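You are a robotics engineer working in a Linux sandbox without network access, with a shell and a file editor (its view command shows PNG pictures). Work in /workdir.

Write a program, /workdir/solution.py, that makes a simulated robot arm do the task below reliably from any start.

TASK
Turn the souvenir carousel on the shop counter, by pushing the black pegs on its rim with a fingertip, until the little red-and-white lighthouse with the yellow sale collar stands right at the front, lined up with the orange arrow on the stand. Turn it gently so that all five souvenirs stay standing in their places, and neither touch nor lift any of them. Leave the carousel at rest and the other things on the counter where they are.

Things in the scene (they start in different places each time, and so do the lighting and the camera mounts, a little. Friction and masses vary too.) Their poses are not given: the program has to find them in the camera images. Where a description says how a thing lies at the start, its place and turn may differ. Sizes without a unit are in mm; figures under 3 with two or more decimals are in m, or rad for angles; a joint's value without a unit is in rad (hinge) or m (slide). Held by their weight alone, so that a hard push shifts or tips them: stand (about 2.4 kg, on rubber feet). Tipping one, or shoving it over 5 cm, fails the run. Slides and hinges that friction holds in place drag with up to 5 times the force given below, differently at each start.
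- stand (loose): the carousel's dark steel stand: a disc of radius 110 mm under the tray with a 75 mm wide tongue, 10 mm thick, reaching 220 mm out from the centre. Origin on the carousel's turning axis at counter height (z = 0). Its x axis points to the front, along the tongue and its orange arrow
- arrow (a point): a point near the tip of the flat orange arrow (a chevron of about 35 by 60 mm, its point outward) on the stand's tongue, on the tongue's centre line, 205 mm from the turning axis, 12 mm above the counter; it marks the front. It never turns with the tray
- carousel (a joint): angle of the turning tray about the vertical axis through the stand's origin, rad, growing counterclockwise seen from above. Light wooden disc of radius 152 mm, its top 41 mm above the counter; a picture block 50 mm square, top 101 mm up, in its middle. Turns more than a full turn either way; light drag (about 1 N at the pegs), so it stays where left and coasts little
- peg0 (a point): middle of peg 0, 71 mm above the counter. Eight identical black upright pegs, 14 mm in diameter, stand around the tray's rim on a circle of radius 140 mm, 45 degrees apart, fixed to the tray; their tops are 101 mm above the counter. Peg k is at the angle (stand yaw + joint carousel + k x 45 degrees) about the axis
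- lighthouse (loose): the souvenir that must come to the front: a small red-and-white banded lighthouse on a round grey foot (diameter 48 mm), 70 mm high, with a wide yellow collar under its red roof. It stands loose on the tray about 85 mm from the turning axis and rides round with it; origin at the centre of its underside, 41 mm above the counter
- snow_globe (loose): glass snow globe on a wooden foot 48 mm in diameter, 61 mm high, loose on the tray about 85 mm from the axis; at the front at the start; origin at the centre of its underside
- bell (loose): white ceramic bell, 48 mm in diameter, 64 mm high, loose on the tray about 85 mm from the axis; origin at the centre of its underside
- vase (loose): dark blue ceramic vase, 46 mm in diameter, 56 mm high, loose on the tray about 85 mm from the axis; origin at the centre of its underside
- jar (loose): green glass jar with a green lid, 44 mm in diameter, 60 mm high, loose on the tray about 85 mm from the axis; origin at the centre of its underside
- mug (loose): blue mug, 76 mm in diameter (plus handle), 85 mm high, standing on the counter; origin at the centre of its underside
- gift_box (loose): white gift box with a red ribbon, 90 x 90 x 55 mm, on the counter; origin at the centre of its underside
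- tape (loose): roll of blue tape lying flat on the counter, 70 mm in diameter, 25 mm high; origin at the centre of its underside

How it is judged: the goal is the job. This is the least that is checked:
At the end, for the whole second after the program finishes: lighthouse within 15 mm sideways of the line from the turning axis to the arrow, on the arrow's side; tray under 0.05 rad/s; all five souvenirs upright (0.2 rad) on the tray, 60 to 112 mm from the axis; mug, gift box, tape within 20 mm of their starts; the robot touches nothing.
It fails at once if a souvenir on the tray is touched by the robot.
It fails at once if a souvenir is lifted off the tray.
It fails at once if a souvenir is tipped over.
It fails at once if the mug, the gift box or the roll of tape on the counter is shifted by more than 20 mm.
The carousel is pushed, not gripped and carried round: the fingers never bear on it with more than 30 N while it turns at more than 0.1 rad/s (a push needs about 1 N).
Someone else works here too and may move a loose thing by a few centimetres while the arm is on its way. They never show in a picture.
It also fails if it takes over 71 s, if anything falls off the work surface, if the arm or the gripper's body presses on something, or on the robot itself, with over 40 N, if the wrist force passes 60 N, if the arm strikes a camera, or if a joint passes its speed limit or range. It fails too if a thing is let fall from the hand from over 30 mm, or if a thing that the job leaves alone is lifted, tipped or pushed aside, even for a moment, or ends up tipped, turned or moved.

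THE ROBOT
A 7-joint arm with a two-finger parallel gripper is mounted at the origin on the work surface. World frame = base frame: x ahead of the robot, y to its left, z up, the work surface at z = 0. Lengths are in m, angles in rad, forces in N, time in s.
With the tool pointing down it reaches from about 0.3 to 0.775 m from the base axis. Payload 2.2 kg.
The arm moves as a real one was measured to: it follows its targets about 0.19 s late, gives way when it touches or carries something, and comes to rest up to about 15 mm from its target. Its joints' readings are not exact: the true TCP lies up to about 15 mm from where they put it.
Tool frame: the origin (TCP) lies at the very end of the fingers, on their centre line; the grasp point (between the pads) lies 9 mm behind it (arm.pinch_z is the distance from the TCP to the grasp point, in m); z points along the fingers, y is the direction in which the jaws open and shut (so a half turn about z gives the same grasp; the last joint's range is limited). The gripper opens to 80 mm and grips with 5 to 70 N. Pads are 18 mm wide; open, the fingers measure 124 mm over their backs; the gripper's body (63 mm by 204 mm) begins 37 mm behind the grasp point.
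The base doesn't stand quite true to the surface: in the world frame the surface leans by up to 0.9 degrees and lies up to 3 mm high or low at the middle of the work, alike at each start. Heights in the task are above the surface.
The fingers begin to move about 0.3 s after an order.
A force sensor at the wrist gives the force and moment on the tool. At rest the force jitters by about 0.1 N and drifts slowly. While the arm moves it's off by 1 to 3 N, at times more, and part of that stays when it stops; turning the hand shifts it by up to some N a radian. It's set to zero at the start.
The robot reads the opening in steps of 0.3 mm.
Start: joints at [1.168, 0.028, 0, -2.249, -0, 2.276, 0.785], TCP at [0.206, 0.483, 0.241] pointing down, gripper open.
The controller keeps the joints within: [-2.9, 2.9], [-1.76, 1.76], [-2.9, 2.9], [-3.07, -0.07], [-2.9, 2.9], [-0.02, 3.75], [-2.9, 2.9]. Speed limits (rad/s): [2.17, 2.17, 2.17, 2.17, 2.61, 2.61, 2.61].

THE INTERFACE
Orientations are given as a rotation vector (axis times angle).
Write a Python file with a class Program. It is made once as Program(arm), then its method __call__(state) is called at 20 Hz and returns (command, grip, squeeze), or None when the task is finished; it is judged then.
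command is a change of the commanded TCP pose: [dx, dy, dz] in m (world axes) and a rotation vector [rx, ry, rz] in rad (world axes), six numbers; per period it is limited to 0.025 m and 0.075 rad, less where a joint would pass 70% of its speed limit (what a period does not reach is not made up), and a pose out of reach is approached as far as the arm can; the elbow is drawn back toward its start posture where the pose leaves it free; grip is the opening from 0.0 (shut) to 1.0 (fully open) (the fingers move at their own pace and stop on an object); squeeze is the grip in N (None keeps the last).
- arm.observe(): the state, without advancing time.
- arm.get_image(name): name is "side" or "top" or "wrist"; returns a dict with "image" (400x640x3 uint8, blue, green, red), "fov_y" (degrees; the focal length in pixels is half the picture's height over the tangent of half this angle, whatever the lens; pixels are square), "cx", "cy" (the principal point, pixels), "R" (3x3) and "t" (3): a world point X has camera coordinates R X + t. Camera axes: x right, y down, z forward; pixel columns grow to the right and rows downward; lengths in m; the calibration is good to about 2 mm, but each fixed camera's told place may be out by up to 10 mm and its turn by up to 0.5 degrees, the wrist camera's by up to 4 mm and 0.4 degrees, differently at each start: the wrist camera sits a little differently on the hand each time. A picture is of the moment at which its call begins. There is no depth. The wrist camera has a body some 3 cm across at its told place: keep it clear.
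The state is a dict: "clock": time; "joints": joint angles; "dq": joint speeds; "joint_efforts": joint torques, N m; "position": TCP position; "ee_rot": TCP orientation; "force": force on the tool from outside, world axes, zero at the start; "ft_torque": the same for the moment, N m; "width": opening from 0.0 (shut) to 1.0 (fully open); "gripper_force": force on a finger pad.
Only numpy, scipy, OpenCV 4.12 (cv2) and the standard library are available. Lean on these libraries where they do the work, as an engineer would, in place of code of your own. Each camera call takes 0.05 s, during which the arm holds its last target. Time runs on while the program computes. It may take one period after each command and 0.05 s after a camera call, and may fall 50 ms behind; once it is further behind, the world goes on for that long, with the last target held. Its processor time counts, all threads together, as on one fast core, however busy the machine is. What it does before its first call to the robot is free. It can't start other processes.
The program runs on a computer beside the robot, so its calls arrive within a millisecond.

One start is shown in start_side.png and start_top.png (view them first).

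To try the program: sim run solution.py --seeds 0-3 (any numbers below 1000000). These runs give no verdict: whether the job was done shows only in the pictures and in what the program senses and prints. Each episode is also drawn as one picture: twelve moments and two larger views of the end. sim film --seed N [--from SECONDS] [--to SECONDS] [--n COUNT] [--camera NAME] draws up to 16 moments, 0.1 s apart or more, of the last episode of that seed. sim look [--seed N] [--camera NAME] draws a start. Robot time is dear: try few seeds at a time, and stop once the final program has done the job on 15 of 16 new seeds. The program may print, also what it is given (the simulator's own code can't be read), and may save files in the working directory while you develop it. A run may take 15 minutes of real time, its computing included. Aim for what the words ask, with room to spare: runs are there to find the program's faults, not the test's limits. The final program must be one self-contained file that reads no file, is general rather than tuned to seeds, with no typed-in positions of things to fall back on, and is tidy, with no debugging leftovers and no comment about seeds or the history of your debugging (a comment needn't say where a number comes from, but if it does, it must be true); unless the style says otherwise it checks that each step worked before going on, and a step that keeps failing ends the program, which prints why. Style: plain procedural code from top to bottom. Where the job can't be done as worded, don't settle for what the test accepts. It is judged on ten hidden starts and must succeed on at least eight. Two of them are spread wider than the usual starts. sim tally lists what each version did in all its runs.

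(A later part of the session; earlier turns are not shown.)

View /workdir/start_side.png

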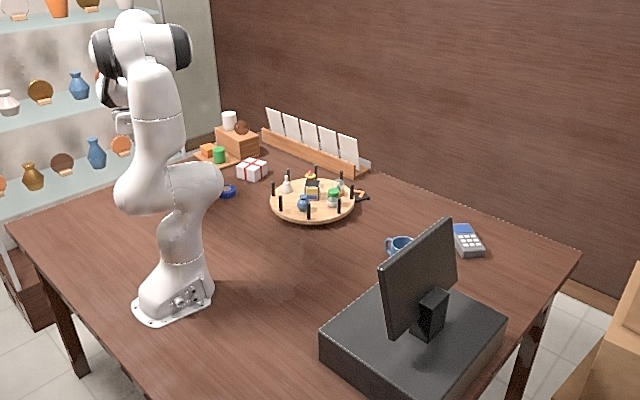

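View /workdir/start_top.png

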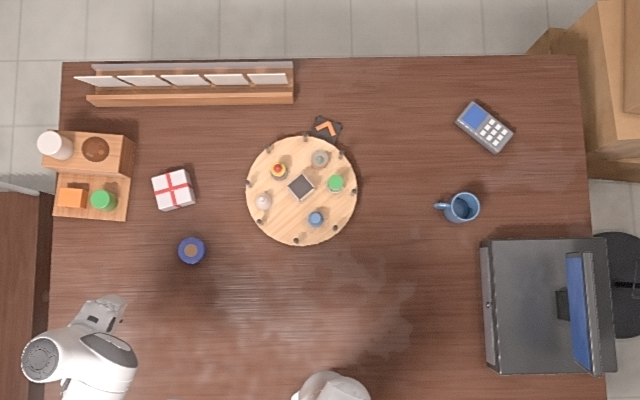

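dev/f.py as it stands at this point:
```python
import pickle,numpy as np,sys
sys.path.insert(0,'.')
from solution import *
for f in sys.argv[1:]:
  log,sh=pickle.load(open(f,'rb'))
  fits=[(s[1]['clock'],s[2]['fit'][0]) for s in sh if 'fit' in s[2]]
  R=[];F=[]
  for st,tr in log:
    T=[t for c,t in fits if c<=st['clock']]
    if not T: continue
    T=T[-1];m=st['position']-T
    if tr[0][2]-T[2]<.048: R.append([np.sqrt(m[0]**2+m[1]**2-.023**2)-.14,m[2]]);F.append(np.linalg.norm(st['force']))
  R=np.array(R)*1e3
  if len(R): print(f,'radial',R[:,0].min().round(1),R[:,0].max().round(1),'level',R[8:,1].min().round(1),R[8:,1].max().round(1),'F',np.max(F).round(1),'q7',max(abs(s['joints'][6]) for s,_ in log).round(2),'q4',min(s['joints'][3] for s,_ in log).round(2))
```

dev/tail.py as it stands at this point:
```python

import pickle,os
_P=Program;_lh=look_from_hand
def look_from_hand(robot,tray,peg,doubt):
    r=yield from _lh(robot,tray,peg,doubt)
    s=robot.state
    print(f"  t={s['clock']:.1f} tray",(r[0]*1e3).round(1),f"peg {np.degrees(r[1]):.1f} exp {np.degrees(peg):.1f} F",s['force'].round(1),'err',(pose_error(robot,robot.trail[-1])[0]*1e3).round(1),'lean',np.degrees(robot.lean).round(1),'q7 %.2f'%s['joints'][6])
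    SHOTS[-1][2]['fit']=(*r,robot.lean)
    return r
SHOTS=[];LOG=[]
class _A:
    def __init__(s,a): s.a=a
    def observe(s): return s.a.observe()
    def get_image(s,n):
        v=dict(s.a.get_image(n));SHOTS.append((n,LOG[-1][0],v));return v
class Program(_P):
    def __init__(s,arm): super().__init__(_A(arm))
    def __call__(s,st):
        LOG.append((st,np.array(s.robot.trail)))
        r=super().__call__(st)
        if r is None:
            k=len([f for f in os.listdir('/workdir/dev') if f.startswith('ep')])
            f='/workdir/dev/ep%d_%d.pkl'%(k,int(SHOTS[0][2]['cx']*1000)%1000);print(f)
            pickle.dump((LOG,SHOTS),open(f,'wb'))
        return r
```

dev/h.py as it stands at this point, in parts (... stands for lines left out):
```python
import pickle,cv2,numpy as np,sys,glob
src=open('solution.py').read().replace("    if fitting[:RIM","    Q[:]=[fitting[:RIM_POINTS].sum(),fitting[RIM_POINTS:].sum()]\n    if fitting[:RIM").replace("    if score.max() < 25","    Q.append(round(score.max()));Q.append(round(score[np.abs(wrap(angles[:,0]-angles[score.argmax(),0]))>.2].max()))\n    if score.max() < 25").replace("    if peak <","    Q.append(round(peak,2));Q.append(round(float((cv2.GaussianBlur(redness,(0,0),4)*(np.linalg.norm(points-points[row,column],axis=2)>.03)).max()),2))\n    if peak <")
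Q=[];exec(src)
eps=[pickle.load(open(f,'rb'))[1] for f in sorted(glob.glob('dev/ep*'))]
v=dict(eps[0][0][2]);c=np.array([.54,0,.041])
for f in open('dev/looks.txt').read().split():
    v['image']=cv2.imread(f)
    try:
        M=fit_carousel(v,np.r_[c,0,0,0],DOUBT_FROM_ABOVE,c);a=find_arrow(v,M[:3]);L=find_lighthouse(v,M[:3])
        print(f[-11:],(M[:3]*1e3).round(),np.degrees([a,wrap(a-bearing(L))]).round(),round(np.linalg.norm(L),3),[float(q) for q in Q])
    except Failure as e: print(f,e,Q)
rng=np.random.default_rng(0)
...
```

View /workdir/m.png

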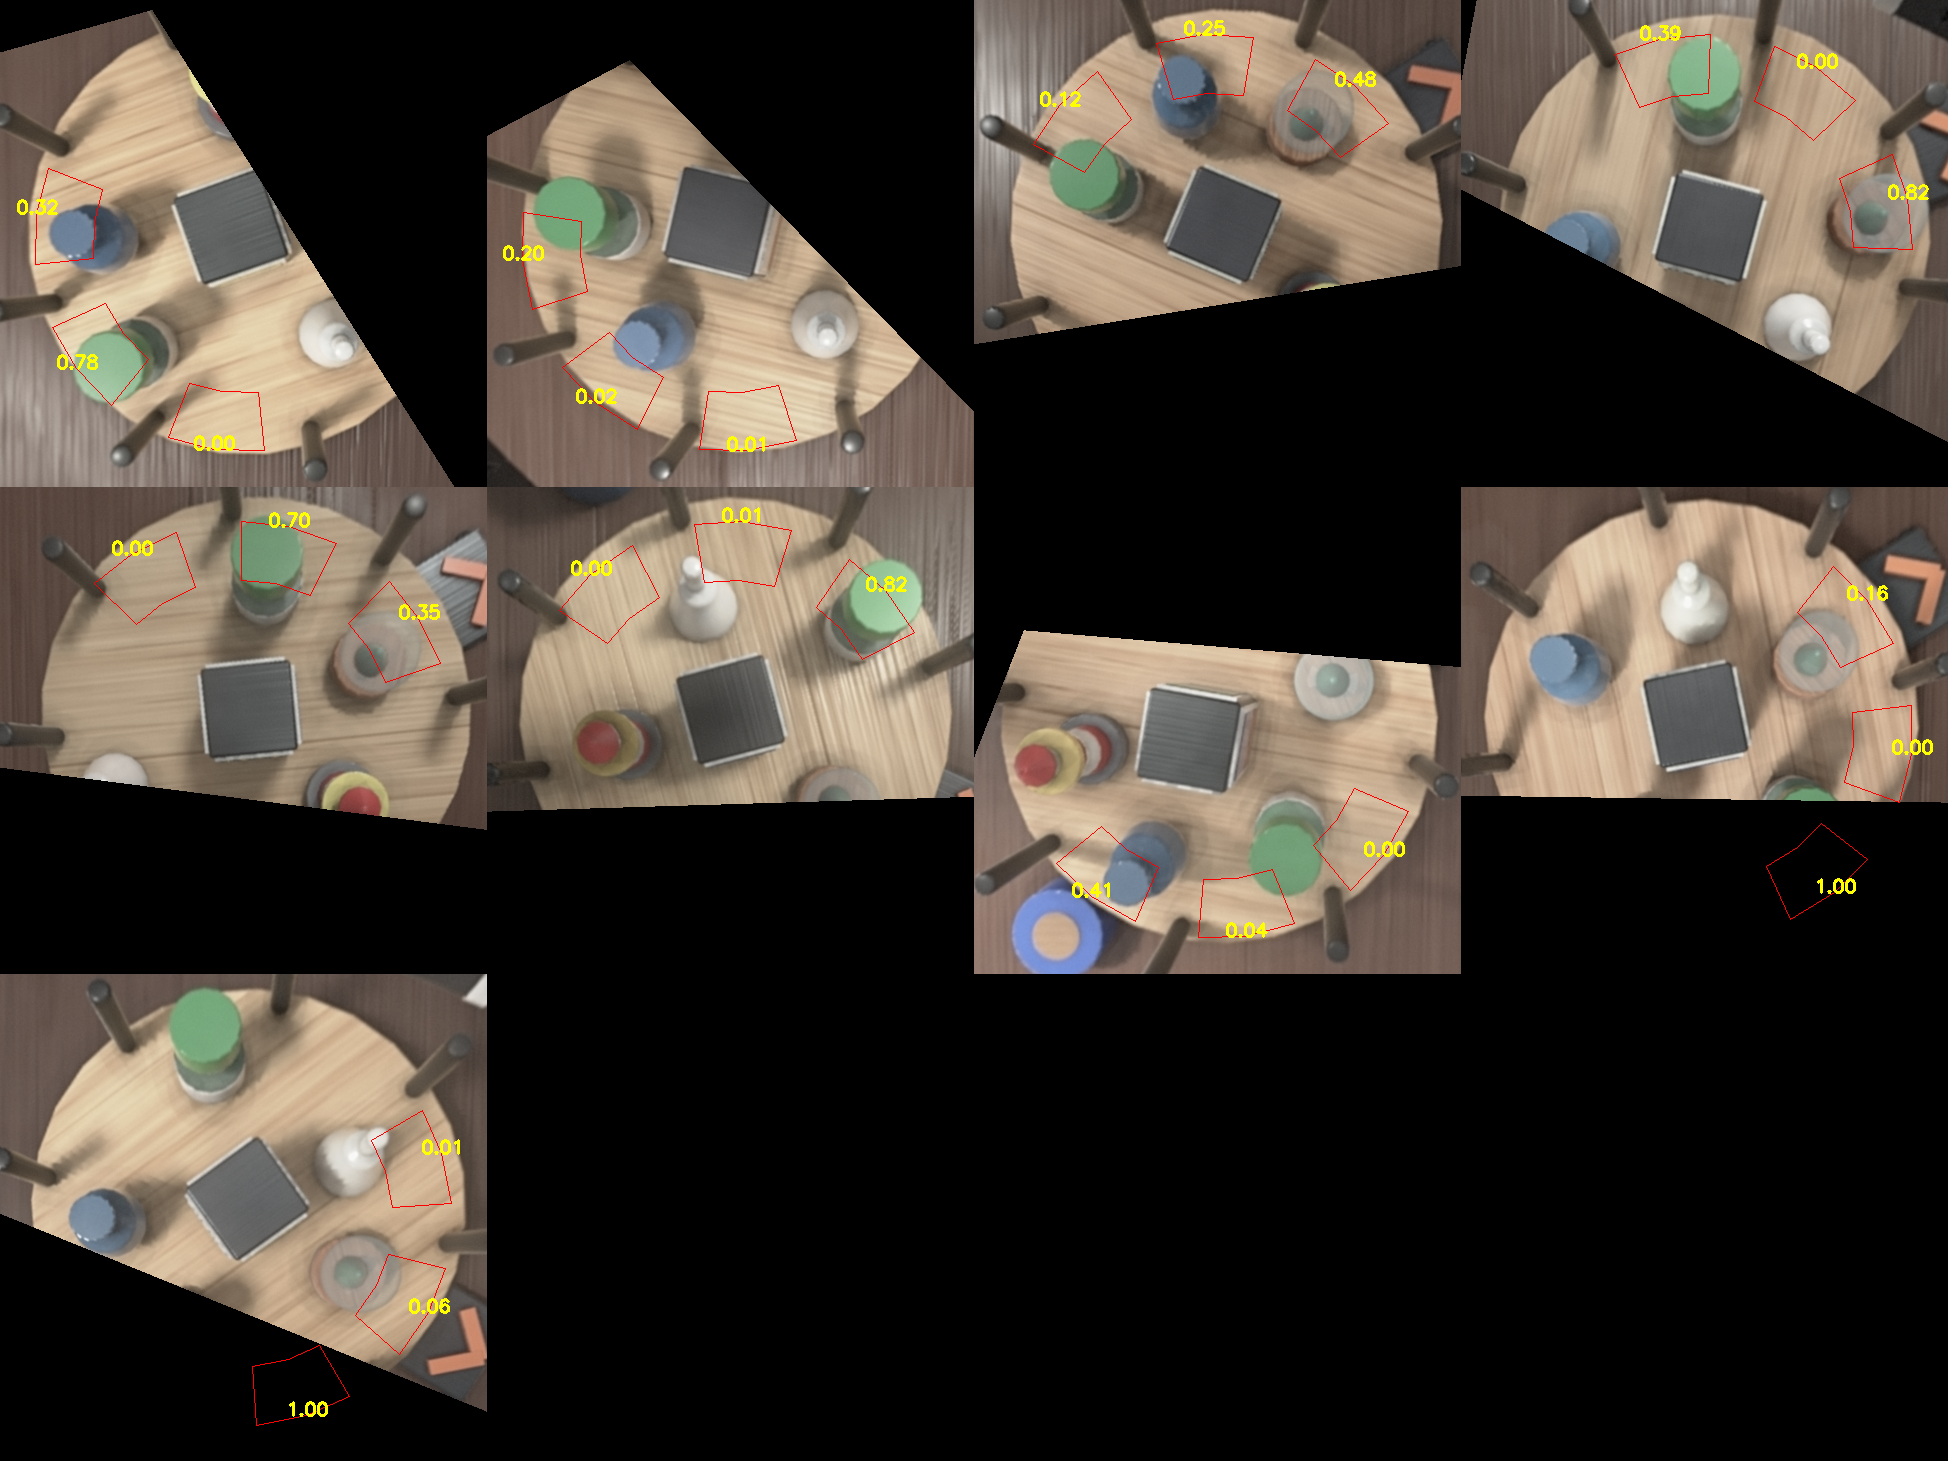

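```bash
cd /workdir; cat solution.py; awk 'length>110' solution.py; cat solution.py dev/tail.py dev/inj1.py | sed 's#/workdir/dev/ep#/workdir/dev/k/gp#' > dev/run1.py; sim run dev/run1.py --seeds 10,12; python3 dev/f.py dev/k/gp*
```

```text
"""Turn the souvenir carousel by its pegs until the lighthouse stands at the arrow.

The top camera tells how far the tray has to turn. The wrist camera tells where the
tray and its pegs are relative to the hand. The shut fingers go down between two pegs
on the robot's side and push one of them along its circle, in short legs with a look
after each. Then the hand withdraws and the top camera checks the result.
"""
from collections import deque
from types import SimpleNamespace

import cv2
import numpy as np
from scipy.ndimage import gaussian_filter1d
from scipy.optimize import least_squares
from scipy.spatial.transform import Rotation

# The carousel (m, rad); heights are above the counter.
TRAY_RADIUS, TRAY_TOP = 0.152, 0.041
PEG_CIRCLE, PEG_RADIUS, PEG_HEIGHT, PEG_PITCH = 0.140, 0.007, 0.060, np.pi / 4
ARROW_TOP, ROOF_HEIGHT = 0.012, 0.102

# Heights of the fingertips above the tray's top.
PUSH_LEVEL, HOVER_LEVEL, TRAVEL_LEVEL = 0.043, 0.090, 0.190

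# How far the tray's x, y, z, a peg's angle and the lean may be from what is expected.
DOUBT_FROM_ABOVE = np.array([0.36, 0.36, 0.002, 1.0, 0.005, 0.005])
DOUBT_AT_SURVEY = np.array([0.09, 0.09, 0.015, 1.0, 0.04, 0.04])
DOUBT_AT_HOVER = np.array([0.06, 0.06, 0.005, 1.0, 0.01, 0.01])
DOUBT_AT_PUSH = np.array([0.012, 0.012, 0.002, 1.0, 0.004, 0.004])
RIM_POINTS = 240

CONTACT_GAP = 0.023             # from the fingers' centre line to the axis of a pushed peg
STAND_OFF = np.radians(12)      # how far short of its peg the hand comes down
LONGEST_LEG = np.radians(30)    # between two looks; a peg left behind must not pass for the next
WORKING_ARC = np.radians([-105, 140])  # about the rim's nearest point; within joint range and reach
AIM_TOLERANCE = np.radians(2.5)

PERIOD, LAG_PERIODS, GAIN = 0.05, 4, 0.06
TRAVEL_SPEED, NEAR_SPEED, PUSH_SPEED, TOUCH_SPEED = 0.22, 0.08, 0.045, 0.025  # mean, m/s
YAW_SPEED = 0.75
BUMP_FORCE, PUSH_FORCE, RETREAT_FORCE, SQUEEZE = 8.0, 15.0, 30.0, 15.0
DEADLINE, MAX_ROUNDS = 69.0, 4


class Failure(Exception):
    """A step did not work."""


def wrap(angle, period=2 * np.pi):
    return (angle + period / 2) % period - period / 2


def bearing(vector):
    return np.arctan2(vector[1], vector[0])


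def around(centre, angle, radial, sideways=0.0, up=0.0):
    """World points at offsets from a centre, in a frame turned by an angle. Broadcasts."""
    cos, sin = np.cos(angle), np.sin(angle)
    offsets = np.broadcast_arrays(radial * cos - sideways * sin, radial * sin + sideways * cos, up)
    return centre + np.stack(offsets, axis=-1)


# ---------------------------------------------------------------- vision
# A tray is given by the world position of the middle of its top face.

def colours_at(view, points):
    """Blue, green and red at a 2-D array of world points; NaN outside the picture."""
    image = view["image"].astype(np.float32)
    focal = image.shape[0] / 2 / np.tan(np.radians(view["fov_y"]) / 2)
    local = points @ np.transpose(view["R"]) + view["t"]
    pixels = focal * local[..., :2] / np.maximum(local[..., 2:], 1e-3) + (view["cx"], view["cy"])
    colours = cv2.remap(image, pixels.astype(np.float32), None, cv2.INTER_LINEAR,
                        borderValue=(np.nan,) * 3)
    return np.moveaxis(colours, -1, 0)


def plan_view(view, centre, half_size, step):
    """World points and colours of a level square about a centre."""
    ticks = np.arange(-round(half_size / step), round(half_size / step) + 1) * step
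    points = around(centre, 0.0, ticks[None, :], ticks[:, None])
    return points, colours_at(view, points)


def search_tray(view, guess, reach):
    """The place within reach of a guess that best shows a yellowish disc of the tray's size."""
    step = 0.003
    points, (blue, green, _) = plan_view(view, guess, reach + TRAY_RADIUS, step)
    yellow = cv2.GaussianBlur(green - blue, (5, 5), 1.0)
    slope = np.nan_to_num(np.dstack(np.gradient(yellow)))
    slope /= np.linalg.norm(slope, axis=2, keepdims=True) + 2.0
    size = round(TRAY_RADIUS / step) + 2
    offsets = np.dstack(np.mgrid[-size:size + 1, -size:size + 1]) * step
    radius = np.linalg.norm(offsets, axis=2, keepdims=True)
    ring = -offsets / TRAY_RADIUS * (np.abs(radius - TRAY_RADIUS) < 1.5 * step)
    score = cv2.matchTemplate(slope.astype(np.float32), ring.astype(np.float32), cv2.TM_CCORR)
    column, row = cv2.minMaxLoc(score)[3]
    return points[row + size, column + size]


def search_pegs(view, tray):
    """The angle of one peg: the turn at which the ring of pegs best covers dark stripes."""
    turns = np.radians(np.arange(0, 45, 0.5))
    angles = (turns[:, None] + PEG_PITCH * np.arange(8)).reshape(-1, 1)
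    heights = np.linspace(0.0, 0.7 * PEG_HEIGHT, 10)
    left, middle, right = (
        np.log(colours_at(view, around(tray, angles, PEG_CIRCLE, sideways, heights))[2] + 10)
        for sideways in (-2 * PEG_RADIUS, 0.0, 2 * PEG_RADIUS))
    contrast = np.nan_to_num(np.minimum(left, right) - middle).mean(axis=1)
    score = np.maximum(contrast, 0).reshape(len(turns), 8).sum(axis=1)
    return turns[gaussian_filter1d(score, 2, mode="wrap").argmax()]


def outline(model, pivot, camera):
    """Points on the rim and on the pegs' flanks, with directions along and across each edge.

    The model is the tray's x, y, z, a peg's angle, and the two angles by which the scene
    seems to lean about a pivot. Each direction across points from light to dark.
    """
    tray, lean = model[:3], Rotation.from_rotvec([*model[4:], 0.0])
    angles = np.radians(np.arange(RIM_POINTS) * 360 / RIM_POINTS)
    pegs = np.repeat(model[3] + PEG_PITCH * np.arange(8), 16)
    axes = around(tray, pegs, PEG_CIRCLE, up=np.tile(np.linspace(0.003, PEG_HEIGHT - 0.005, 16), 8))
    flank = around(0.0, bearing((axes - camera).T), 0.0, 1.0)
    points = np.vstack([around(tray, angles, TRAY_RADIUS), axes - PEG_RADIUS * flank, axes + PEG_RADIUS * flank])
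    along = np.vstack([around(0.0, angles, 0.0, 1.0), np.tile([0.0, 0.0, 1.0], (2 * len(axes), 1))])
    across = np.vstack([around(0.0, angles, 1.0), flank, -flank])
    return pivot + lean.apply(points - pivot), along, across


def nearest_edges(view, points, across, band):
    """The sharpest light-to-dark step within a band about each point, and whether there is one."""
    step, span = 0.0004, 3
    offsets = np.arange(-band - span * step, band + span * step, step)
    samples = points[:, None] + offsets[:, None] * across[:, None]
    blue, green, red = colours_at(view, samples)
    light, dark = np.s_[:, :-2 * span], np.s_[:, 2 * span:]
    fall = np.nan_to_num(red[light] - red[dark])
    on_wood = (red > green) & (green > blue + 8)
    fall[:RIM_POINTS] *= on_wood[light][:RIM_POINTS]
    return samples[np.arange(len(points)), fall.argmax(axis=1) + span], fall.max(axis=1) > 12


def fit_carousel(view, prior, doubt, pivot):
    """Fit the model to the picture's edges: first the rim alone, then with the pegs.

    The doubt says how far each of the prior's numbers may be out. The peg that is
    returned is the one nearest to the prior's.
    """
    camera = -np.transpose(view["R"]) @ view["t"]
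    model = np.r_[search_tray(view, prior[:3], doubt[0]), prior[3:]]
    for stage, band in enumerate((0.012, 0.006, 0.007, 0.004, 0.003)):
        if stage == 2:
            model[3] = prior[3] + wrap(search_pegs(view, model[:3]) - prior[3], PEG_PITCH)
        points, along, across = outline(model, pivot, camera)
        edges, seen = nearest_edges(view, points, across, band)
        seen[RIM_POINTS:] &= stage >= 2
        normals = np.cross(edges - camera, along)
        normals /= np.linalg.norm(normals, axis=1, keepdims=True)

        def misfit(trial):
            gaps = np.sum((outline(trial, pivot, camera)[0] - camera) * normals, axis=1)
            return np.r_[np.arctan(gaps / (band / 3)) * (band / 0.003) * seen, 1.5 * (trial - prior) / doubt]

        fit = least_squares(misfit, model, x_scale=[0.01] * 3 + [0.05] * 3, max_nfev=6)
        model = fit.x
    fitting = seen & (np.abs(fit.fun[:len(seen)]) < 0.9)
    if fitting[:RIM_POINTS].sum() < 20 or fitting[RIM_POINTS:].sum() < 12:
        raise Failure("the tray's rim and pegs are not in sight")
    if abs(model[2] - TRAY_TOP) > 0.03 or np.linalg.norm(model[4:]) > 0.12:
        raise Failure("the tray is seen in an impossible pose")
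    return model


def find_arrow(view, tray):
    """The direction from the axis to the orange chevron on the dark tongue."""
    angles = np.radians(np.arange(-180, 180, 0.25))[:, None]
    sideways = np.linspace(-0.022, 0.022, 23)
    ridge = 0.210 - np.abs(sideways)

    def along(radial):
        return colours_at(view, around(tray, angles, radial, sideways, ARROW_TOP - TRAY_TOP))

    blue, _, red = along(ridge)
    beside = np.maximum(along(ridge + 0.017)[2], along(ridge - 0.017)[2])
    score = np.nan_to_num(np.mean(np.minimum(red - blue, red - beside), axis=1))
    if score.max() < 25:
        raise Failure("the arrow is not in sight")
    weights = np.maximum(score - 0.6 * score.max(), 0)
    return np.angle(np.sum(weights * np.exp(1j * angles[:, 0])))


def find_lighthouse(view, tray):
    """The offset from the axis of the lighthouse's roof, the only red among the souvenirs."""
    centre = tray + (0, 0, ROOF_HEIGHT - TRAY_TOP)
    points, (_, green, red) = plan_view(view, centre, 0.125, 0.001)
    distance = np.linalg.norm(points - centre, axis=2)
    redness = np.nan_to_num((red - green) / (red + green + 40)) * ((distance > 0.045) & (distance < 0.125))
    _, peak, _, (column, row) = cv2.minMaxLoc(cv2.GaussianBlur(redness, (0, 0), 4))
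    if peak < 0.18:
        raise Failure("the lighthouse is not in sight")
    roof = (np.linalg.norm(points - points[row, column], axis=2) < 0.02) & (redness > 0.65 * peak)
    return points[roof].mean(axis=0) - centre


def crowding(view, tray, peg, direction):
    """How much of the gap behind a peg is hidden by souvenirs, from 0 (bare wood) to 1."""
    def hues(angles, radii):
        blue, green, red = colours_at(view, around(tray, angles[:, None], radii)) + 5
        return np.log(np.dstack([blue / red, green / red]))

    wood = np.nanmedian(hues(np.radians(np.arange(360)), np.linspace(0.125, 0.146, 8)), axis=(0, 1))
    radii = np.linspace(0.105, 0.146, 42)
    gap = hues(peg - direction * np.radians(np.arange(5, 32, 0.5)), radii)
    bare = np.linalg.norm(gap - wood, axis=2) < 0.11
    return np.average(1 - bare.mean(axis=0), weights=radii - radii[0])


# ---------------------------------------------------------------- motion
# A pose is (x, y, z, yaw) of the hand pointing down. Steps are generators of commands.

def pointing_down(yaw):
    return Rotation.from_euler("xz", [np.pi, yaw])


def pose_error(robot, pose):
    """The shift and the turn from where the hand is to a pose."""
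    turn = pointing_down(pose[3]) * Rotation.from_rotvec(robot.state["ee_rot"]).inv()
    return pose[:3] - robot.state["position"], turn.as_rotvec()


def command(robot, pose, gain=0.0):
    """Advance to a pose, and work off a share of the arm's error, allowing for its lag."""
    shift, turn = pose_error(robot, robot.trail[0])
    change = pose - robot.trail[-1]
    robot.trail.append(pose)
    return np.r_[change[:3] + gain * shift, (0, 0, change[3]) + gain / 4 * turn], 0.0, SQUEEZE


def follow(robot, path, speed, contact_force=None):
    """Blend smoothly from the present pose into path(0..1), follow it and come to rest.

    A move that may touch a peg names the force it may meet. At the end of such a move
    the arm's error is left alone: working it off against the peg only builds up force.
    """
    touching = contact_force is not None
    if not touching:
        robot.free_force = np.array(robot.state["force"])
    start, end = robot.trail[-1], path(1.0)
    offset = start - path(0.0)
    duration = max(np.linalg.norm((end - start)[:3]) / speed, abs((end - start)[3]) / YAW_SPEED, 0.4)
    moving = int(np.ceil(duration / PERIOD))
    for tick in range(1, moving + 50):
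        share = (1 - np.cos(np.pi * min(tick / moving, 1.0))) / 2
        gain = 0.0 if touching and tick > moving + LAG_PERIODS else GAIN
        yield command(robot, path(share) + (1 - share) * offset, gain)
        force = np.linalg.norm(robot.state["force"] - robot.free_force)
        if force > (contact_force if touching else BUMP_FORCE):
            for pose in list(reversed(robot.trail)):
                yield command(robot, pose)
            raise Failure(f"the hand met a force of {force:.0f} N")
        shift, turn = map(np.linalg.norm, pose_error(robot, end))
        if tick >= moving + 2 * LAG_PERIODS and shift < (0.015 if touching else 0.006) and turn < 0.08:
            return
    raise Failure(f"the hand stopped {shift * 1000:.0f} mm and {turn:.2f} rad from its target")


def move_to(robot, pose, speed, contact_force=None):
    yield from follow(robot, lambda share: pose, speed, contact_force)


def pushing_pose(tray, angle, direction, level, radius=PEG_CIRCLE):
    """The pose with a finger's back flat against a peg at an angle, the camera over the tray."""
    return np.r_[around(tray, angle, radius, -direction * CONTACT_GAP, level), angle - np.pi]


def sweep(robot, tray, start, end, direction, speed):
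    """Carry the fingers along the peg circle from one angle to another."""
    def path(share):
        return pushing_pose(tray, start + share * (end - start), direction, PUSH_LEVEL)

    yield from follow(robot, path, speed, PUSH_FORCE)


# ---------------------------------------------------------------- the job

def keep_trying(robot, look):
    """The result of a look, which is repeated on a new picture if it fails."""
    for tries_left in (2, 1, 0):
        try:
            return look()
        except Failure:
            if not tries_left:
                raise
        yield command(robot, robot.trail[-1])


def look_from_above(robot):
    """The tray, the angle of one peg and the turn that brings the lighthouse to the arrow."""
    def look():
        view = robot.arm.get_image("top")
        middle_of_reach = np.array([0.54, 0.0, TRAY_TOP])
        model = fit_carousel(view, np.r_[middle_of_reach, 0, 0, 0], DOUBT_FROM_ABOVE, middle_of_reach)
        tray, peg = model[:3], model[3]
        turn = wrap(find_arrow(view, tray) - bearing(find_lighthouse(view, tray)))
        return tray, peg, turn

    return (yield from keep_trying(robot, look))


def look_from_hand(robot, tray, peg, doubt):
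    """The tray and the angle of the peg nearest to the expected one, as the hand sees them.

    The hand leans a little from what the joints say, so the lean is fitted too, about the fingertips.
    """
    def look():
        view = robot.arm.get_image("wrist")
        return fit_carousel(view, np.r_[tray, peg, robot.lean], doubt, robot.state["position"])

    model = yield from keep_trying(robot, look)
    robot.lean = model[4:]
    return model[:3], model[3]


def choose_peg(robot, tray, peg, turn):
    """Survey the tray from close by, and pick a peg with room behind it and ahead of it.

    Returns the tray, the peg's angle and as much of the turn as one stroke can do.
    """
    direction = np.sign(turn)
    low, high = bearing(tray) + np.pi + WORKING_ARC
    middle = (low + high - turn) / 2
    survey = pushing_pose(tray, middle - direction * STAND_OFF, direction, TRAVEL_LEVEL, PEG_CIRCLE / 2)
    yield from move_to(robot, survey, TRAVEL_SPEED)
    tray, peg = yield from look_from_hand(robot, tray, middle + wrap(peg - middle, PEG_PITCH), DOUBT_AT_SURVEY)
    view = robot.arm.get_image("wrist")
    choices = []
    for start in peg + PEG_PITCH * np.array([-1, 0, 1]):
        if low < start - direction * STAND_OFF < high:
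            stroke = np.clip(start + turn, low, high) - start
            cost = crowding(view, tray, start, direction) + 0.03 * abs(start - middle)
            choices.append((cost + 0.15 * (abs(turn - stroke) > AIM_TOLERANCE / 2), start, stroke))
    _, peg, stroke = min(choices)
    return tray, peg, stroke


def land_behind_peg(robot, tray, peg, direction):
    """Lower the fingers into the gap behind a peg, once the carousel is seen to stay put."""
    for _ in range(4):
        hover = pushing_pose(tray, peg - direction * STAND_OFF, direction, HOVER_LEVEL)
        yield from move_to(robot, hover, NEAR_SPEED)
        tray, peg = yield from look_from_hand(robot, tray, peg, DOUBT_AT_HOVER)
        landing = pushing_pose(tray, peg - direction * STAND_OFF, direction, PUSH_LEVEL)
        if np.linalg.norm((landing - hover)[:2]) < 0.008:
            yield from move_to(robot, landing, PUSH_SPEED)
            return tray, peg
    raise Failure("the carousel is seen in a different place each time")


def push_peg(robot, tray, peg, turn):
    """Push a peg through a turn, checking after each leg that it is still at the finger."""
    direction, goal = np.sign(turn), peg + turn
    margin = np.radians(3)
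    hand = peg - direction * STAND_OFF
    leg, speed = STAND_OFF - margin + min(abs(turn), 2 * margin), TOUCH_SPEED
    for _ in range(12):
        yield from sweep(robot, tray, hand, hand + direction * leg, direction, speed)
        hand += direction * leg
        seen, peg = yield from look_from_hand(robot, tray, hand, DOUBT_AT_PUSH)
        if np.linalg.norm(seen - tray) > 0.015:
            raise Failure("the carousel shifted during the push")
        if abs(peg - hand) > np.radians(8):
            raise Failure("the peg did not follow the finger")
        tray, remaining = seen, direction * (goal - peg)
        if remaining < np.radians(0.8):
            yield from sweep(robot, tray, hand, hand - direction * 2 * margin, direction, PUSH_SPEED)
            return
        if remaining > 2 * margin:
            leg, speed = min(remaining - margin, LONGEST_LEG), PUSH_SPEED
        else:
            leg, speed = remaining, TOUCH_SPEED
    raise Failure("the tray does not turn far enough")


def withdraw(robot, tray):
    """Rise straight up, then move aside, out of the top camera's view of the carousel."""
    x, y, _, yaw = robot.trail[-1]
    height = TRAY_TOP + TRAVEL_LEVEL
    yield from move_to(robot, np.array([x, y, height, yaw]), 1.5 * NEAR_SPEED, RETREAT_FORCE)
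    aside = bearing(tray) + 0.7
    yield from move_to(robot, np.r_[around(0.0, aside, 0.40, up=height), aside], TRAVEL_SPEED)


def turn_carousel(robot):
    """Look, push and withdraw until the lighthouse is seen at the arrow."""
    for rounds_done in range(MAX_ROUNDS + 1):
        tray, peg, turn = yield from look_from_above(robot)
        report = f"the lighthouse is {np.degrees(turn):+.1f} degrees from the arrow"
        if abs(turn) < AIM_TOLERANCE:
            print(f"Done: {report}.")
            return
        if rounds_done == MAX_ROUNDS or robot.state["clock"] + 18 + 5 * abs(turn) > DEADLINE:
            raise Failure(f"no time for another push; {report}")
        print(f"Pushing: {report}.")
        try:
            tray, peg, stroke = yield from choose_peg(robot, tray, peg, turn)
            tray, peg = yield from land_behind_peg(robot, tray, peg, np.sign(turn))
            yield from push_peg(robot, tray, peg, stroke)
        except Failure as failure:
            print(f"Push broken off: {failure}.")
        yield from withdraw(robot, tray)


class Program:
    def __init__(self, arm):
        state = arm.observe()
        yaw = bearing(Rotation.from_rotvec(state["ee_rot"]).apply([1, 0, 0]))
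        trail = deque([np.r_[state["position"], yaw]] * LAG_PERIODS, maxlen=LAG_PERIODS)
        self.robot = SimpleNamespace(arm=arm, state=state, trail=trail, lean=np.zeros(2), free_force=np.zeros(3))
        self.steps = turn_carousel(self.robot)

    def __call__(self, state):
        self.robot.state = state
        try:
            return next(self.steps, None)
        except Failure as failure:
            print(f"Stopped: {failure}.")
            return None
    points = np.vstack([around(tray, angles, TRAY_RADIUS), axes - PEG_RADIUS * flank, axes + PEG_RADIUS * flank])
    tray, peg = yield from look_from_hand(robot, tray, middle + wrap(peg - middle, PEG_PITCH), DOUBT_AT_SURVEY)
        self.robot = SimpleNamespace(arm=arm, state=state, trail=trail, lean=np.zeros(2), free_force=np.zeros(3))
seed 10: ran (37.63 s, 0.28 s of it while the program computed)
  peaks (forces smoothed over 0.04 s; joint_speed as a share of its limit): {'wrist_N': 4.47, 'joint_speed': 0.36}
  printed:
    Pushing: the lighthouse is +74.6 degrees from the arrow.
      t=3.0 tray [524.1  25.4  39.4] peg 160.6 exp 168.3 F [0.4 0.3 0.1] err [-3.3  4.1  2. ] lean [-1.1 -1.2] q7 1.46
      t=5.4 tray [531.4  29.   37.7] peg 116.4 exp 115.6 F [ 0.7 -0.1 -0.2] err [-1.8 -2.   2.9] lean [-1.3 -1.2] q7 2.43
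      t=8.8 tray [530.5  30.8  37.5] peg 117.4 exp 119.4 F [ 3.1  1.4 -1.1] err [-3.4 -2.5  0.3] lean [-1.3 -1.2] q7 2.17
      t=10.9 tray [527.7  33.   36.7] peg 150.4 exp 149.4 F [ 1.7  2.8 -1.5] err [4.  1.3 0.3] lean [-1.3 -1.2] q7 1.59
      t=13.0 tray [524.3  32.8  36.3] peg 179.9 exp 179.4 F [-0.4  3.2  0.1] err [ 2.5  2.4 -0.5] lean [-1.3 -1.3] q7 0.92
      t=14.0 tray [523.6  32.4  36.5] peg 188.4 exp 187.5 F [0.2 2.8 0.5] err [-0.4  3.2 -1. ] lean [-1.3 -1.3] q7 0.73
      t=14.8 tray [523.5  32.1  36.5] peg 190.2 exp 190.1 F [0.4 3.7 0.4] err [-0.8  0.7 -0.9] lean [-1.3 -1.3] q7 0.67
      t=15.7 tray [523.2  32.   36.3] peg 190.8 exp 190.9 F [0.7 3.3 0.8] err [-0.9  0.2 -0.8] lean [-1.3 -1.3] q7 0.65
    Pushing: the lighthouse is -4.1 degrees from the arrow.
      t=23.7 tray [521.7  23.9  39.6] peg 190.4 exp 189.2 F [ 0.  -0.  -0.1] err [-5.6  0.9  1. ] lean [-1.6 -0.7] q7 0.13
      t=26.2 tray [526.4  33.2  38.2] peg 146.0 exp 145.4 F [0.5 0.1 0.1] err [ 4.1  1.  -1.1] lean [-1.4 -0.9] q7 1.32
      t=27.0 tray [526.2  32.8  37.7] peg 145.9 exp 146.0 F [-0.2  0.1 -0.2] err [ 4.9 -0.7 -1.5] lean [-1.2 -1.1] q7 1.34
      t=30.3 tray [527.9  34.2  37.5] peg 145.6 exp 144.8 F [-2.3 -1.9  2.4] err [ 1.1  1.4 -0.1] lean [-1.2 -1.1] q7 1.63
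      t=31.2 tray [528.4  33.9  37.4] peg 139.9 exp 141.1 F [-2.3 -1.4  2.5] err [-0.4 -1.  -0.4] lean [-1.2 -1.2] q7 1.72
    Done: the lighthouse is +2.1 degrees from the arrow.
    /workdir/dev/k/gp6_838.pkl
seed 12: ran (40.08 s, 0.63 s of it while the program computed)
  peaks (forces smoothed over 0.04 s; joint_speed as a share of its limit): {'wrist_N': 6.71, 'joint_speed': 0.49}
  printed:
    Pushing: the lighthouse is -138.9 degrees from the arrow.
      t=4.0 tray [494.4 190.3  44.9] peg 284.8 exp 293.1 F [-0.1 -0.1 -0.3] err [-4.8 -1.9  2.5] lean [-3.1 -1.5] q7 -1.12
      t=5.8 tray [495.3 187.8  45.5] peg 284.9 exp 284.8 F [-0.3 -0.  -0. ] err [2.1 0.7 2.9] lean [-2.7 -1.4] q7 -1.17
      t=9.2 tray [495.8 187.5  45. ] peg 283.7 exp 281.9 F [ 3.1  0.4 -2.1] err [-4.2  0.1  2.2] lean [-2.7 -1.3] q7 -0.95
      t=11.3 tray [495.3 190.1  44. ] peg 252.0 exp 251.9 F [ 2.8 -0.6 -2. ] err [ 3.6  1.6 -1.9] lean [-2.7 -1.3] q7 -0.41
      t=13.5 tray [495.6 192.6  41.8] peg 222.1 exp 221.9 F [ 1.6 -2.1  0.5] err [ 3.7  0.1 -0.9] lean [-2.6 -1.3] q7 0.25
      t=15.6 tray [497.3 194.9  40.3] peg 192.0 exp 191.9 F [-0.8 -2.9  4.4] err [ 2.6 -1.6 -1.7] lean [-2.5 -1.3] q7 0.97
      t=17.8 tray [499.7 194.9  39.7] peg 161.0 exp 161.9 F [-0.7 -2.9  5.8] err [ 0.8 -3.7 -2.5] lean [-2.4 -1.3] q7 1.67
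      t=18.9 tray [500.4 193.9  39.4] peg 148.4 exp 149.9 F [-1.1 -1.6  4.1] err [ 1.6 -3.9  1. ] lean [-2.3 -1.4] q7 1.92
      t=19.8 tray [500.5 193.7  39.2] peg 146.9 exp 147.4 F [-3.5 -1.3  4.5] err [ 3.2 -2.3  1.5] lean [-2.2 -1.5] q7 1.96
      t=20.6 tray [500.3 193.5  39. ] peg 146.1 exp 146.5 F [-4.4 -0.4  4.2] err [ 3.2 -1.9  1.2] lean [-2.1 -1.5] q7 1.98
    Pushing: the lighthouse is +6.0 degrees from the arrow.
      t=27.9 tray [497.6 191.3  39.9] peg 234.9 exp 234.4 F [-0.7  0.2  0.1] err [-4.2  3.8  1.9] lean [-2.3 -1.5] q7 0.78
      t=29.9 tray [499.  193.9  38.7] peg 190.6 exp 189.9 F [-0.1  0.   0. ] err [0.1 0.6 3.2] lean [-2.2 -1.6] q7 1.37
      t=33.4 tray [498.1 194.6  38.8] peg 192.7 exp 193.6 F [ 0.2  3.5 -1.7] err [-1.4 -3.9  2.1] lean [-2.2 -1.7] q7 1.03
      t=34.2 tray [497.3 194.4  38.5] peg 197.3 exp 197.6 F [ 0.4  3.6 -1.3] err [-0.8 -1.1  0.3] lean [-2.2 -1.7] q7 0.93
    Done: the lighthouse is -0.2 degrees from the arrow.
    /workdir/dev/k/gp6_838.pkl
seed 10 drawn, picture: /workdir/pics/film_16_10.png
seed 12 drawn, picture: /workdir/pics/film_16_12.png
2 run
dev/k/gp6_838.pkl radial -4.5 5.1 level 36.2 47.1 F 7.0 q7 1.98 q4 -2.76
```

```bash
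cd /workdir; python3 - <<'E'
s=open('solution.py').read()
def rep(a,b):
    global s
    assert a in s,a
    s=s.replace(a,b)
rep("PEG_HEIGHT","PEG_LENGTH")
rep('''    points = np.vstack([around(tray, angles, TRAY_RADIUS), axes - PEG_RADIUS * flank, axes + PEG_RADIUS * flank])
''','''    rim = around(tray, angles, TRAY_RADIUS)
    points = np.vstack([rim, axes - PEG_RADIUS * flank, axes + PEG_RADIUS * flank])
''')
rep('''    tray, peg = yield from look_from_hand(robot, tray, middle + wrap(peg - middle, PEG_PITCH), DOUBT_AT_SURVEY)
''','''    peg = middle + wrap(peg - middle, PEG_PITCH)
    tray, peg = yield from look_from_hand(robot, tray, peg, DOUBT_AT_SURVEY)
''')
rep('''            cost = crowding(view, tray, start, direction) + 0.03 * abs(start - middle)
            choices.append((cost + 0.15 * (abs(turn - stroke) > AIM_TOLERANCE / 2), start, stroke))
''','''            falls_short = abs(turn - stroke) > AIM_TOLERANCE / 2
            cost = crowding(view, tray, start, direction) + 0.15 * falls_short + 0.03 * abs(start - middle)
            choices.append((cost, start, stroke))
''')
rep("trail=trail, lean=np.zeros(2), free_force","trail=trail,\n                                     lean=np.zeros(2), free_force")
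rep('''        if rounds_done == MAX_ROUNDS or robot.state["clock"] + 18 + 5 * abs(turn) > DEADLINE:
''','''        if rounds_done == MAX_ROUNDS:
            raise Failure(f"after {MAX_ROUNDS} tries {report}")
        if robot.state["clock"] + ROUND_TIME + TIME_PER_RADIAN * abs(turn) > DEADLINE:
''')
rep("DEADLINE, MAX_ROUNDS = 69.0, 4","DEADLINE, ROUND_TIME, TIME_PER_RADIAN, MAX_ROUNDS = 69.0, 20.0, 5.0, 4")
rep('''        def misfit(trial):
''','''        def misfit(trial):
            """Distances from the edges, levelled off for outliers, and from the prior."""
''')
rep("Steps are generators of commands.\n","Steps are generators of commands.\n# robot.trail holds the latest poses asked for; the arm should now be at the oldest.\n")
open('solution.py','w').write(s)
E
sim run solution.py --seeds 2000-2015 | tee dev/final.txt
```

```text
seed 2000: ran (28.17 s, 0.42 s of it while the program computed)
  peaks (forces smoothed over 0.04 s; joint_speed as a share of its limit): {'wrist_N': 8.6, 'joint_speed': 0.33}
  printed:
    Pushing: the lighthouse is +143.8 degrees from the arrow.
    Done: the lighthouse is -0.1 degrees from the arrow.
seed 2001: ran (29.62 s, 0.38 s of it while the program computed)
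  peaks (forces smoothed over 0.04 s; joint_speed as a share of its limit): {'wrist_N': 9.11, 'joint_speed': 0.38}
  printed:
    Pushing: the lighthouse is -150.7 degrees from the arrow.
    Done: the lighthouse is -0.1 degrees from the arrow.
seed 2002: ran (26.89 s, 0.44 s of it while the program computed)
  peaks (forces smoothed over 0.04 s; joint_speed as a share of its limit): {'wrist_N': 5.97, 'joint_speed': 0.42}
  printed:
    Pushing: the lighthouse is +141.5 degrees from the arrow.
    Done: the lighthouse is +0.2 degrees from the arrow.
seed 2003: ran (25.87 s, 0.47 s of it while the program computed)
  peaks (forces smoothed over 0.04 s; joint_speed as a share of its limit): {'wrist_N': 10.7, 'joint_speed': 0.36}
  printed:
    Pushing: the lighthouse is +131.4 degrees from the arrow.
    Done: the lighthouse is -0.2 degrees from the arrow.
seed 2004: ran (23.62 s, 0.62 s of it while the program computed)
  peaks (forces smoothed over 0.04 s; joint_speed as a share of its limit): {'wrist_N': 6.24, 'joint_speed': 0.27}
  printed:
    Pushing: the lighthouse is -77.2 degrees from the arrow.
    Done: the lighthouse is +0.8 degrees from the arrow.
seed 2005: ran (22.03 s, 0.53 s of it while the program computed)
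  peaks (forces smoothed over 0.04 s; joint_speed as a share of its limit): {'wrist_N': 4.02, 'joint_speed': 0.51}
  printed:
    Pushing: the lighthouse is +65.1 degrees from the arrow.
    Done: the lighthouse is -0.6 degrees from the arrow.
seed 2006: ran (35.81 s, 0.66 s of it while the program computed)
  peaks (forces smoothed over 0.04 s; joint_speed as a share of its limit): {'wrist_N': 5.73, 'joint_speed': 0.32}
  printed:
    Pushing: the lighthouse is -79.0 degrees from the arrow.
    Pushing: the lighthouse is +3.7 degrees from the arrow.
    Done: the lighthouse is +0.0 degrees from the arrow.
seed 2007: ran (23.45 s, 0.2 s of it while the program computed)
  peaks (forces smoothed over 0.04 s; joint_speed as a share of its limit): {'wrist_N': 5.57, 'joint_speed': 0.34}
  printed:
    Pushing: the lighthouse is -85.8 degrees from the arrow.
    Done: the lighthouse is -0.2 degrees from the arrow.
seed 2008: ran (20.91 s, 0.31 s of it while the program computed)
  peaks (forces smoothed over 0.04 s; joint_speed as a share of its limit): {'wrist_N': 5.33, 'joint_speed': 0.29}
  printed:
    Pushing: the lighthouse is +81.3 degrees from the arrow.
    Done: the lighthouse is -0.5 degrees from the arrow.
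seed 2009: ran (25.11 s, 0.21 s of it while the program computed)
  peaks (forces smoothed over 0.04 s; joint_speed as a share of its limit): {'wrist_N': 3.05, 'joint_speed': 0.42}
  printed:
    Pushing: the lighthouse is +129.0 degrees from the arrow.
    Done: the lighthouse is -1.0 degrees from the arrow.
seed 2010: ran (26.31 s, 0.51 s of it while the program computed)
  peaks (forces smoothed over 0.04 s; joint_speed as a share of its limit): {'wrist_N': 4.46, 'joint_speed': 0.47}
  printed:
    Pushing: the lighthouse is -142.3 degrees from the arrow.
    Done: the lighthouse is +1.1 degrees from the arrow.
seed 2011: ran (23.7 s, 0.3 s of it while the program computed)
  peaks (forces smoothed over 0.04 s; joint_speed as a share of its limit): {'wrist_N': 6.86, 'joint_speed': 0.31}
  printed:
    Pushing: the lighthouse is +99.3 degrees from the arrow.
    Done: the lighthouse is +0.3 degrees from the arrow.
seed 2012: ran (40.92 s, 0.32 s of it while the program computed)
  peaks (forces smoothed over 0.04 s; joint_speed as a share of its limit): {'wrist_N': 5.3, 'joint_speed': 0.34}
  printed:
    Pushing: the lighthouse is -140.9 degrees from the arrow.
    Pushing: the lighthouse is +2.8 degrees from the arrow.
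    Done: the lighthouse is +0.9 degrees from the arrow.
seed 2013: ran (25.27 s, 0.27 s of it while the program computed)
  peaks (forces smoothed over 0.04 s; joint_speed as a share of its limit): {'wrist_N': 8.26, 'joint_speed': 0.33}
  printed:
    Pushing: the lighthouse is -90.8 degrees from the arrow.
    Done: the lighthouse is +0.6 degrees from the arrow.
seed 2014: ran (22.34 s, 0.19 s of it while the program computed)
  peaks (forces smoothed over 0.04 s; joint_speed as a share of its limit): {'wrist_N': 4.52, 'joint_speed': 0.43}
  printed:
    Pushing: the lighthouse is +83.1 degrees from the arrow.
    Done: the lighthouse is +0.1 degrees from the arrow.
seed 2015: ran (24.94 s, 0.24 s of it while the program computed)
  peaks (forces smoothed over 0.04 s; joint_speed as a share of its limit): {'wrist_N': 4.54, 'joint_speed': 0.34}
  printed:
    Pushing: the lighthouse is -81.3 degrees from the arrow.
    Done: the lighthouse is -0.8 degrees from the arrow.
seed 2000 drawn, picture: /workdir/pics/film_32_2000.png
seed 2001 drawn, picture: /workdir/pics/film_32_2001.png
seed 2002 drawn, picture: /workdir/pics/film_32_2002.png
seed 2003 drawn, picture: /workdir/pics/film_32_2003.png
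seed 2004 drawn, picture: /workdir/pics/film_32_2004.png
seed 2005 drawn, picture: /workdir/pics/film_32_2005.png
seed 2006 drawn, picture: /workdir/pics/film_32_2006.png
seed 2007 drawn, picture: /workdir/pics/film_32_2007.png
seed 2008 drawn, picture: /workdir/pics/film_32_2008.png
seed 2009 drawn, picture: /workdir/pics/film_32_2009.png
seed 2010 drawn, picture: /workdir/pics/film_32_2010.png
seed 2011 drawn, picture: /workdir/pics/film_32_2011.png
seed 2012 drawn, picture: /workdir/pics/film_32_2012.png
seed 2013 drawn, picture: /workdir/pics/film_32_2013.png
seed 2014 drawn, picture: /workdir/pics/film_32_2014.png
seed 2015 drawn, picture: /workdir/pics/film_32_2015.png
16 run
```

```bash
cd /workdir; for s in $(seq 2000 2015); do sim look --seed $s --camera top; done | awk '{print $2}' > dev/looks.txt; python3 - <<'E'
import cv2,numpy as np
L=open('dev/looks.txt').read().split();T=[]
for i,s in enumerate(range(2000,2016)):
    e=cv2.imread(f'pics/film_32_{s}.png')[675:1125,600:1200]
    a=cv2.resize(cv2.imread(L[i]),(720,450))[:,60:660]
    a=a[95:335,60:540].copy();e=e[95:335,60:540];cv2.putText(a,str(s),(5,20),0,.7,(255,255,255),2)
    T.append(np.hstack([a,e]))
cv2.imwrite('m.png',np.vstack([np.hstack(T[i:i+2]) for i in range(0,16,2)]))
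E
sim tally
```

View /workdir/m.png

```text
version 1, dev/probe.py: 1 runs, on seeds 3; peak wrist force 0 N, highest fall 0 mm, largest shift of a thing to be left alone 0 mm
version 2, dev/run.py: 2 runs, on seeds 0-1; peak wrist force 12 N, highest fall 0 mm, largest shift of a thing to be left alone 0 mm
version 3, dev/run.py: 3 runs, on seeds 0,2,5; peak wrist force 8 N, highest fall 0 mm, largest shift of a thing to be left alone 0 mm
version 4, dev/run.py: 6 runs, on seeds 10-15; peak wrist force 8 N, highest fall 0 mm, largest shift of a thing to be left alone 0 mm
version 5, dev/run1.py: 1 runs, on seeds 4; peak wrist force 9 N, highest fall 0 mm, largest shift of a thing to be left alone 0 mm
version 6, dev/run2.py: 1 runs, on seeds 12; peak wrist force 7 N, highest fall 0 mm, largest shift of a thing to be left alone 0 mm
version 7, dev/run1.py: 2 runs, on seeds 10,12; peak wrist force 7 N, highest fall 0 mm, largest shift of a thing to be left alone 0 mm
version 8, solution.py as it stands: 16 runs, on seeds 2000-2015; peak wrist force 11 N, highest fall 0 mm, largest shift of a thing to be left alone 0 mm
```

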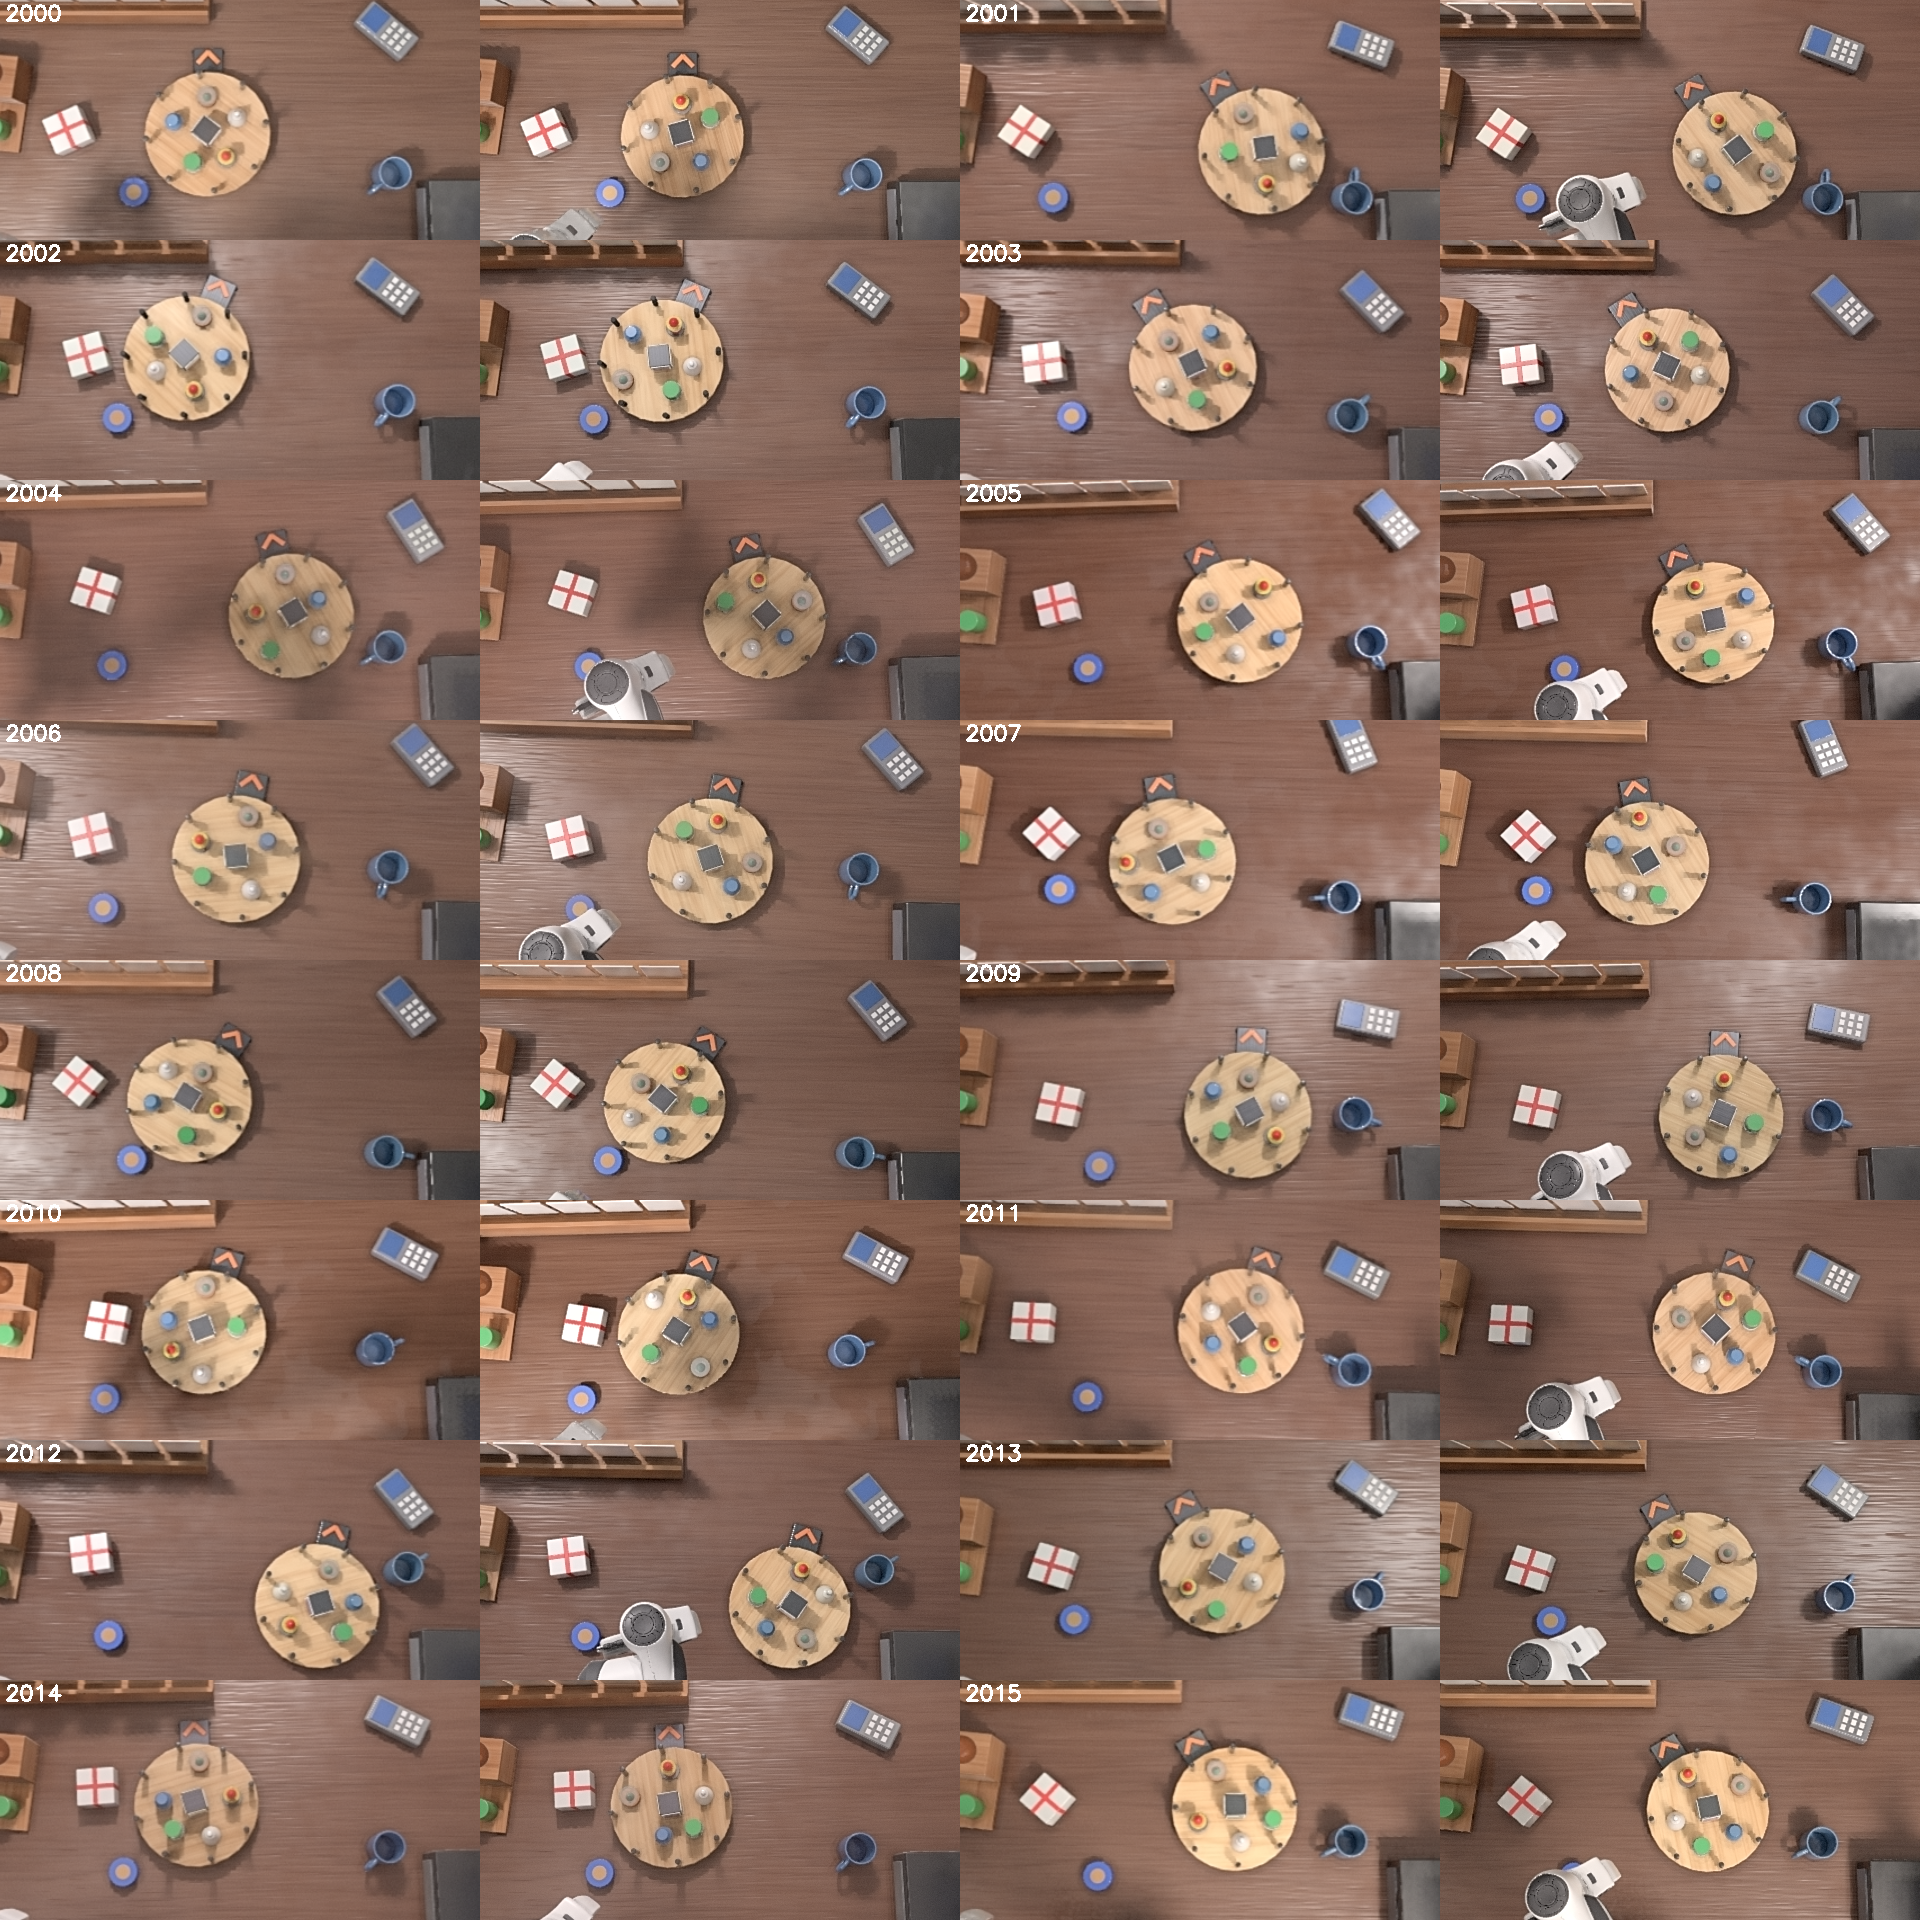

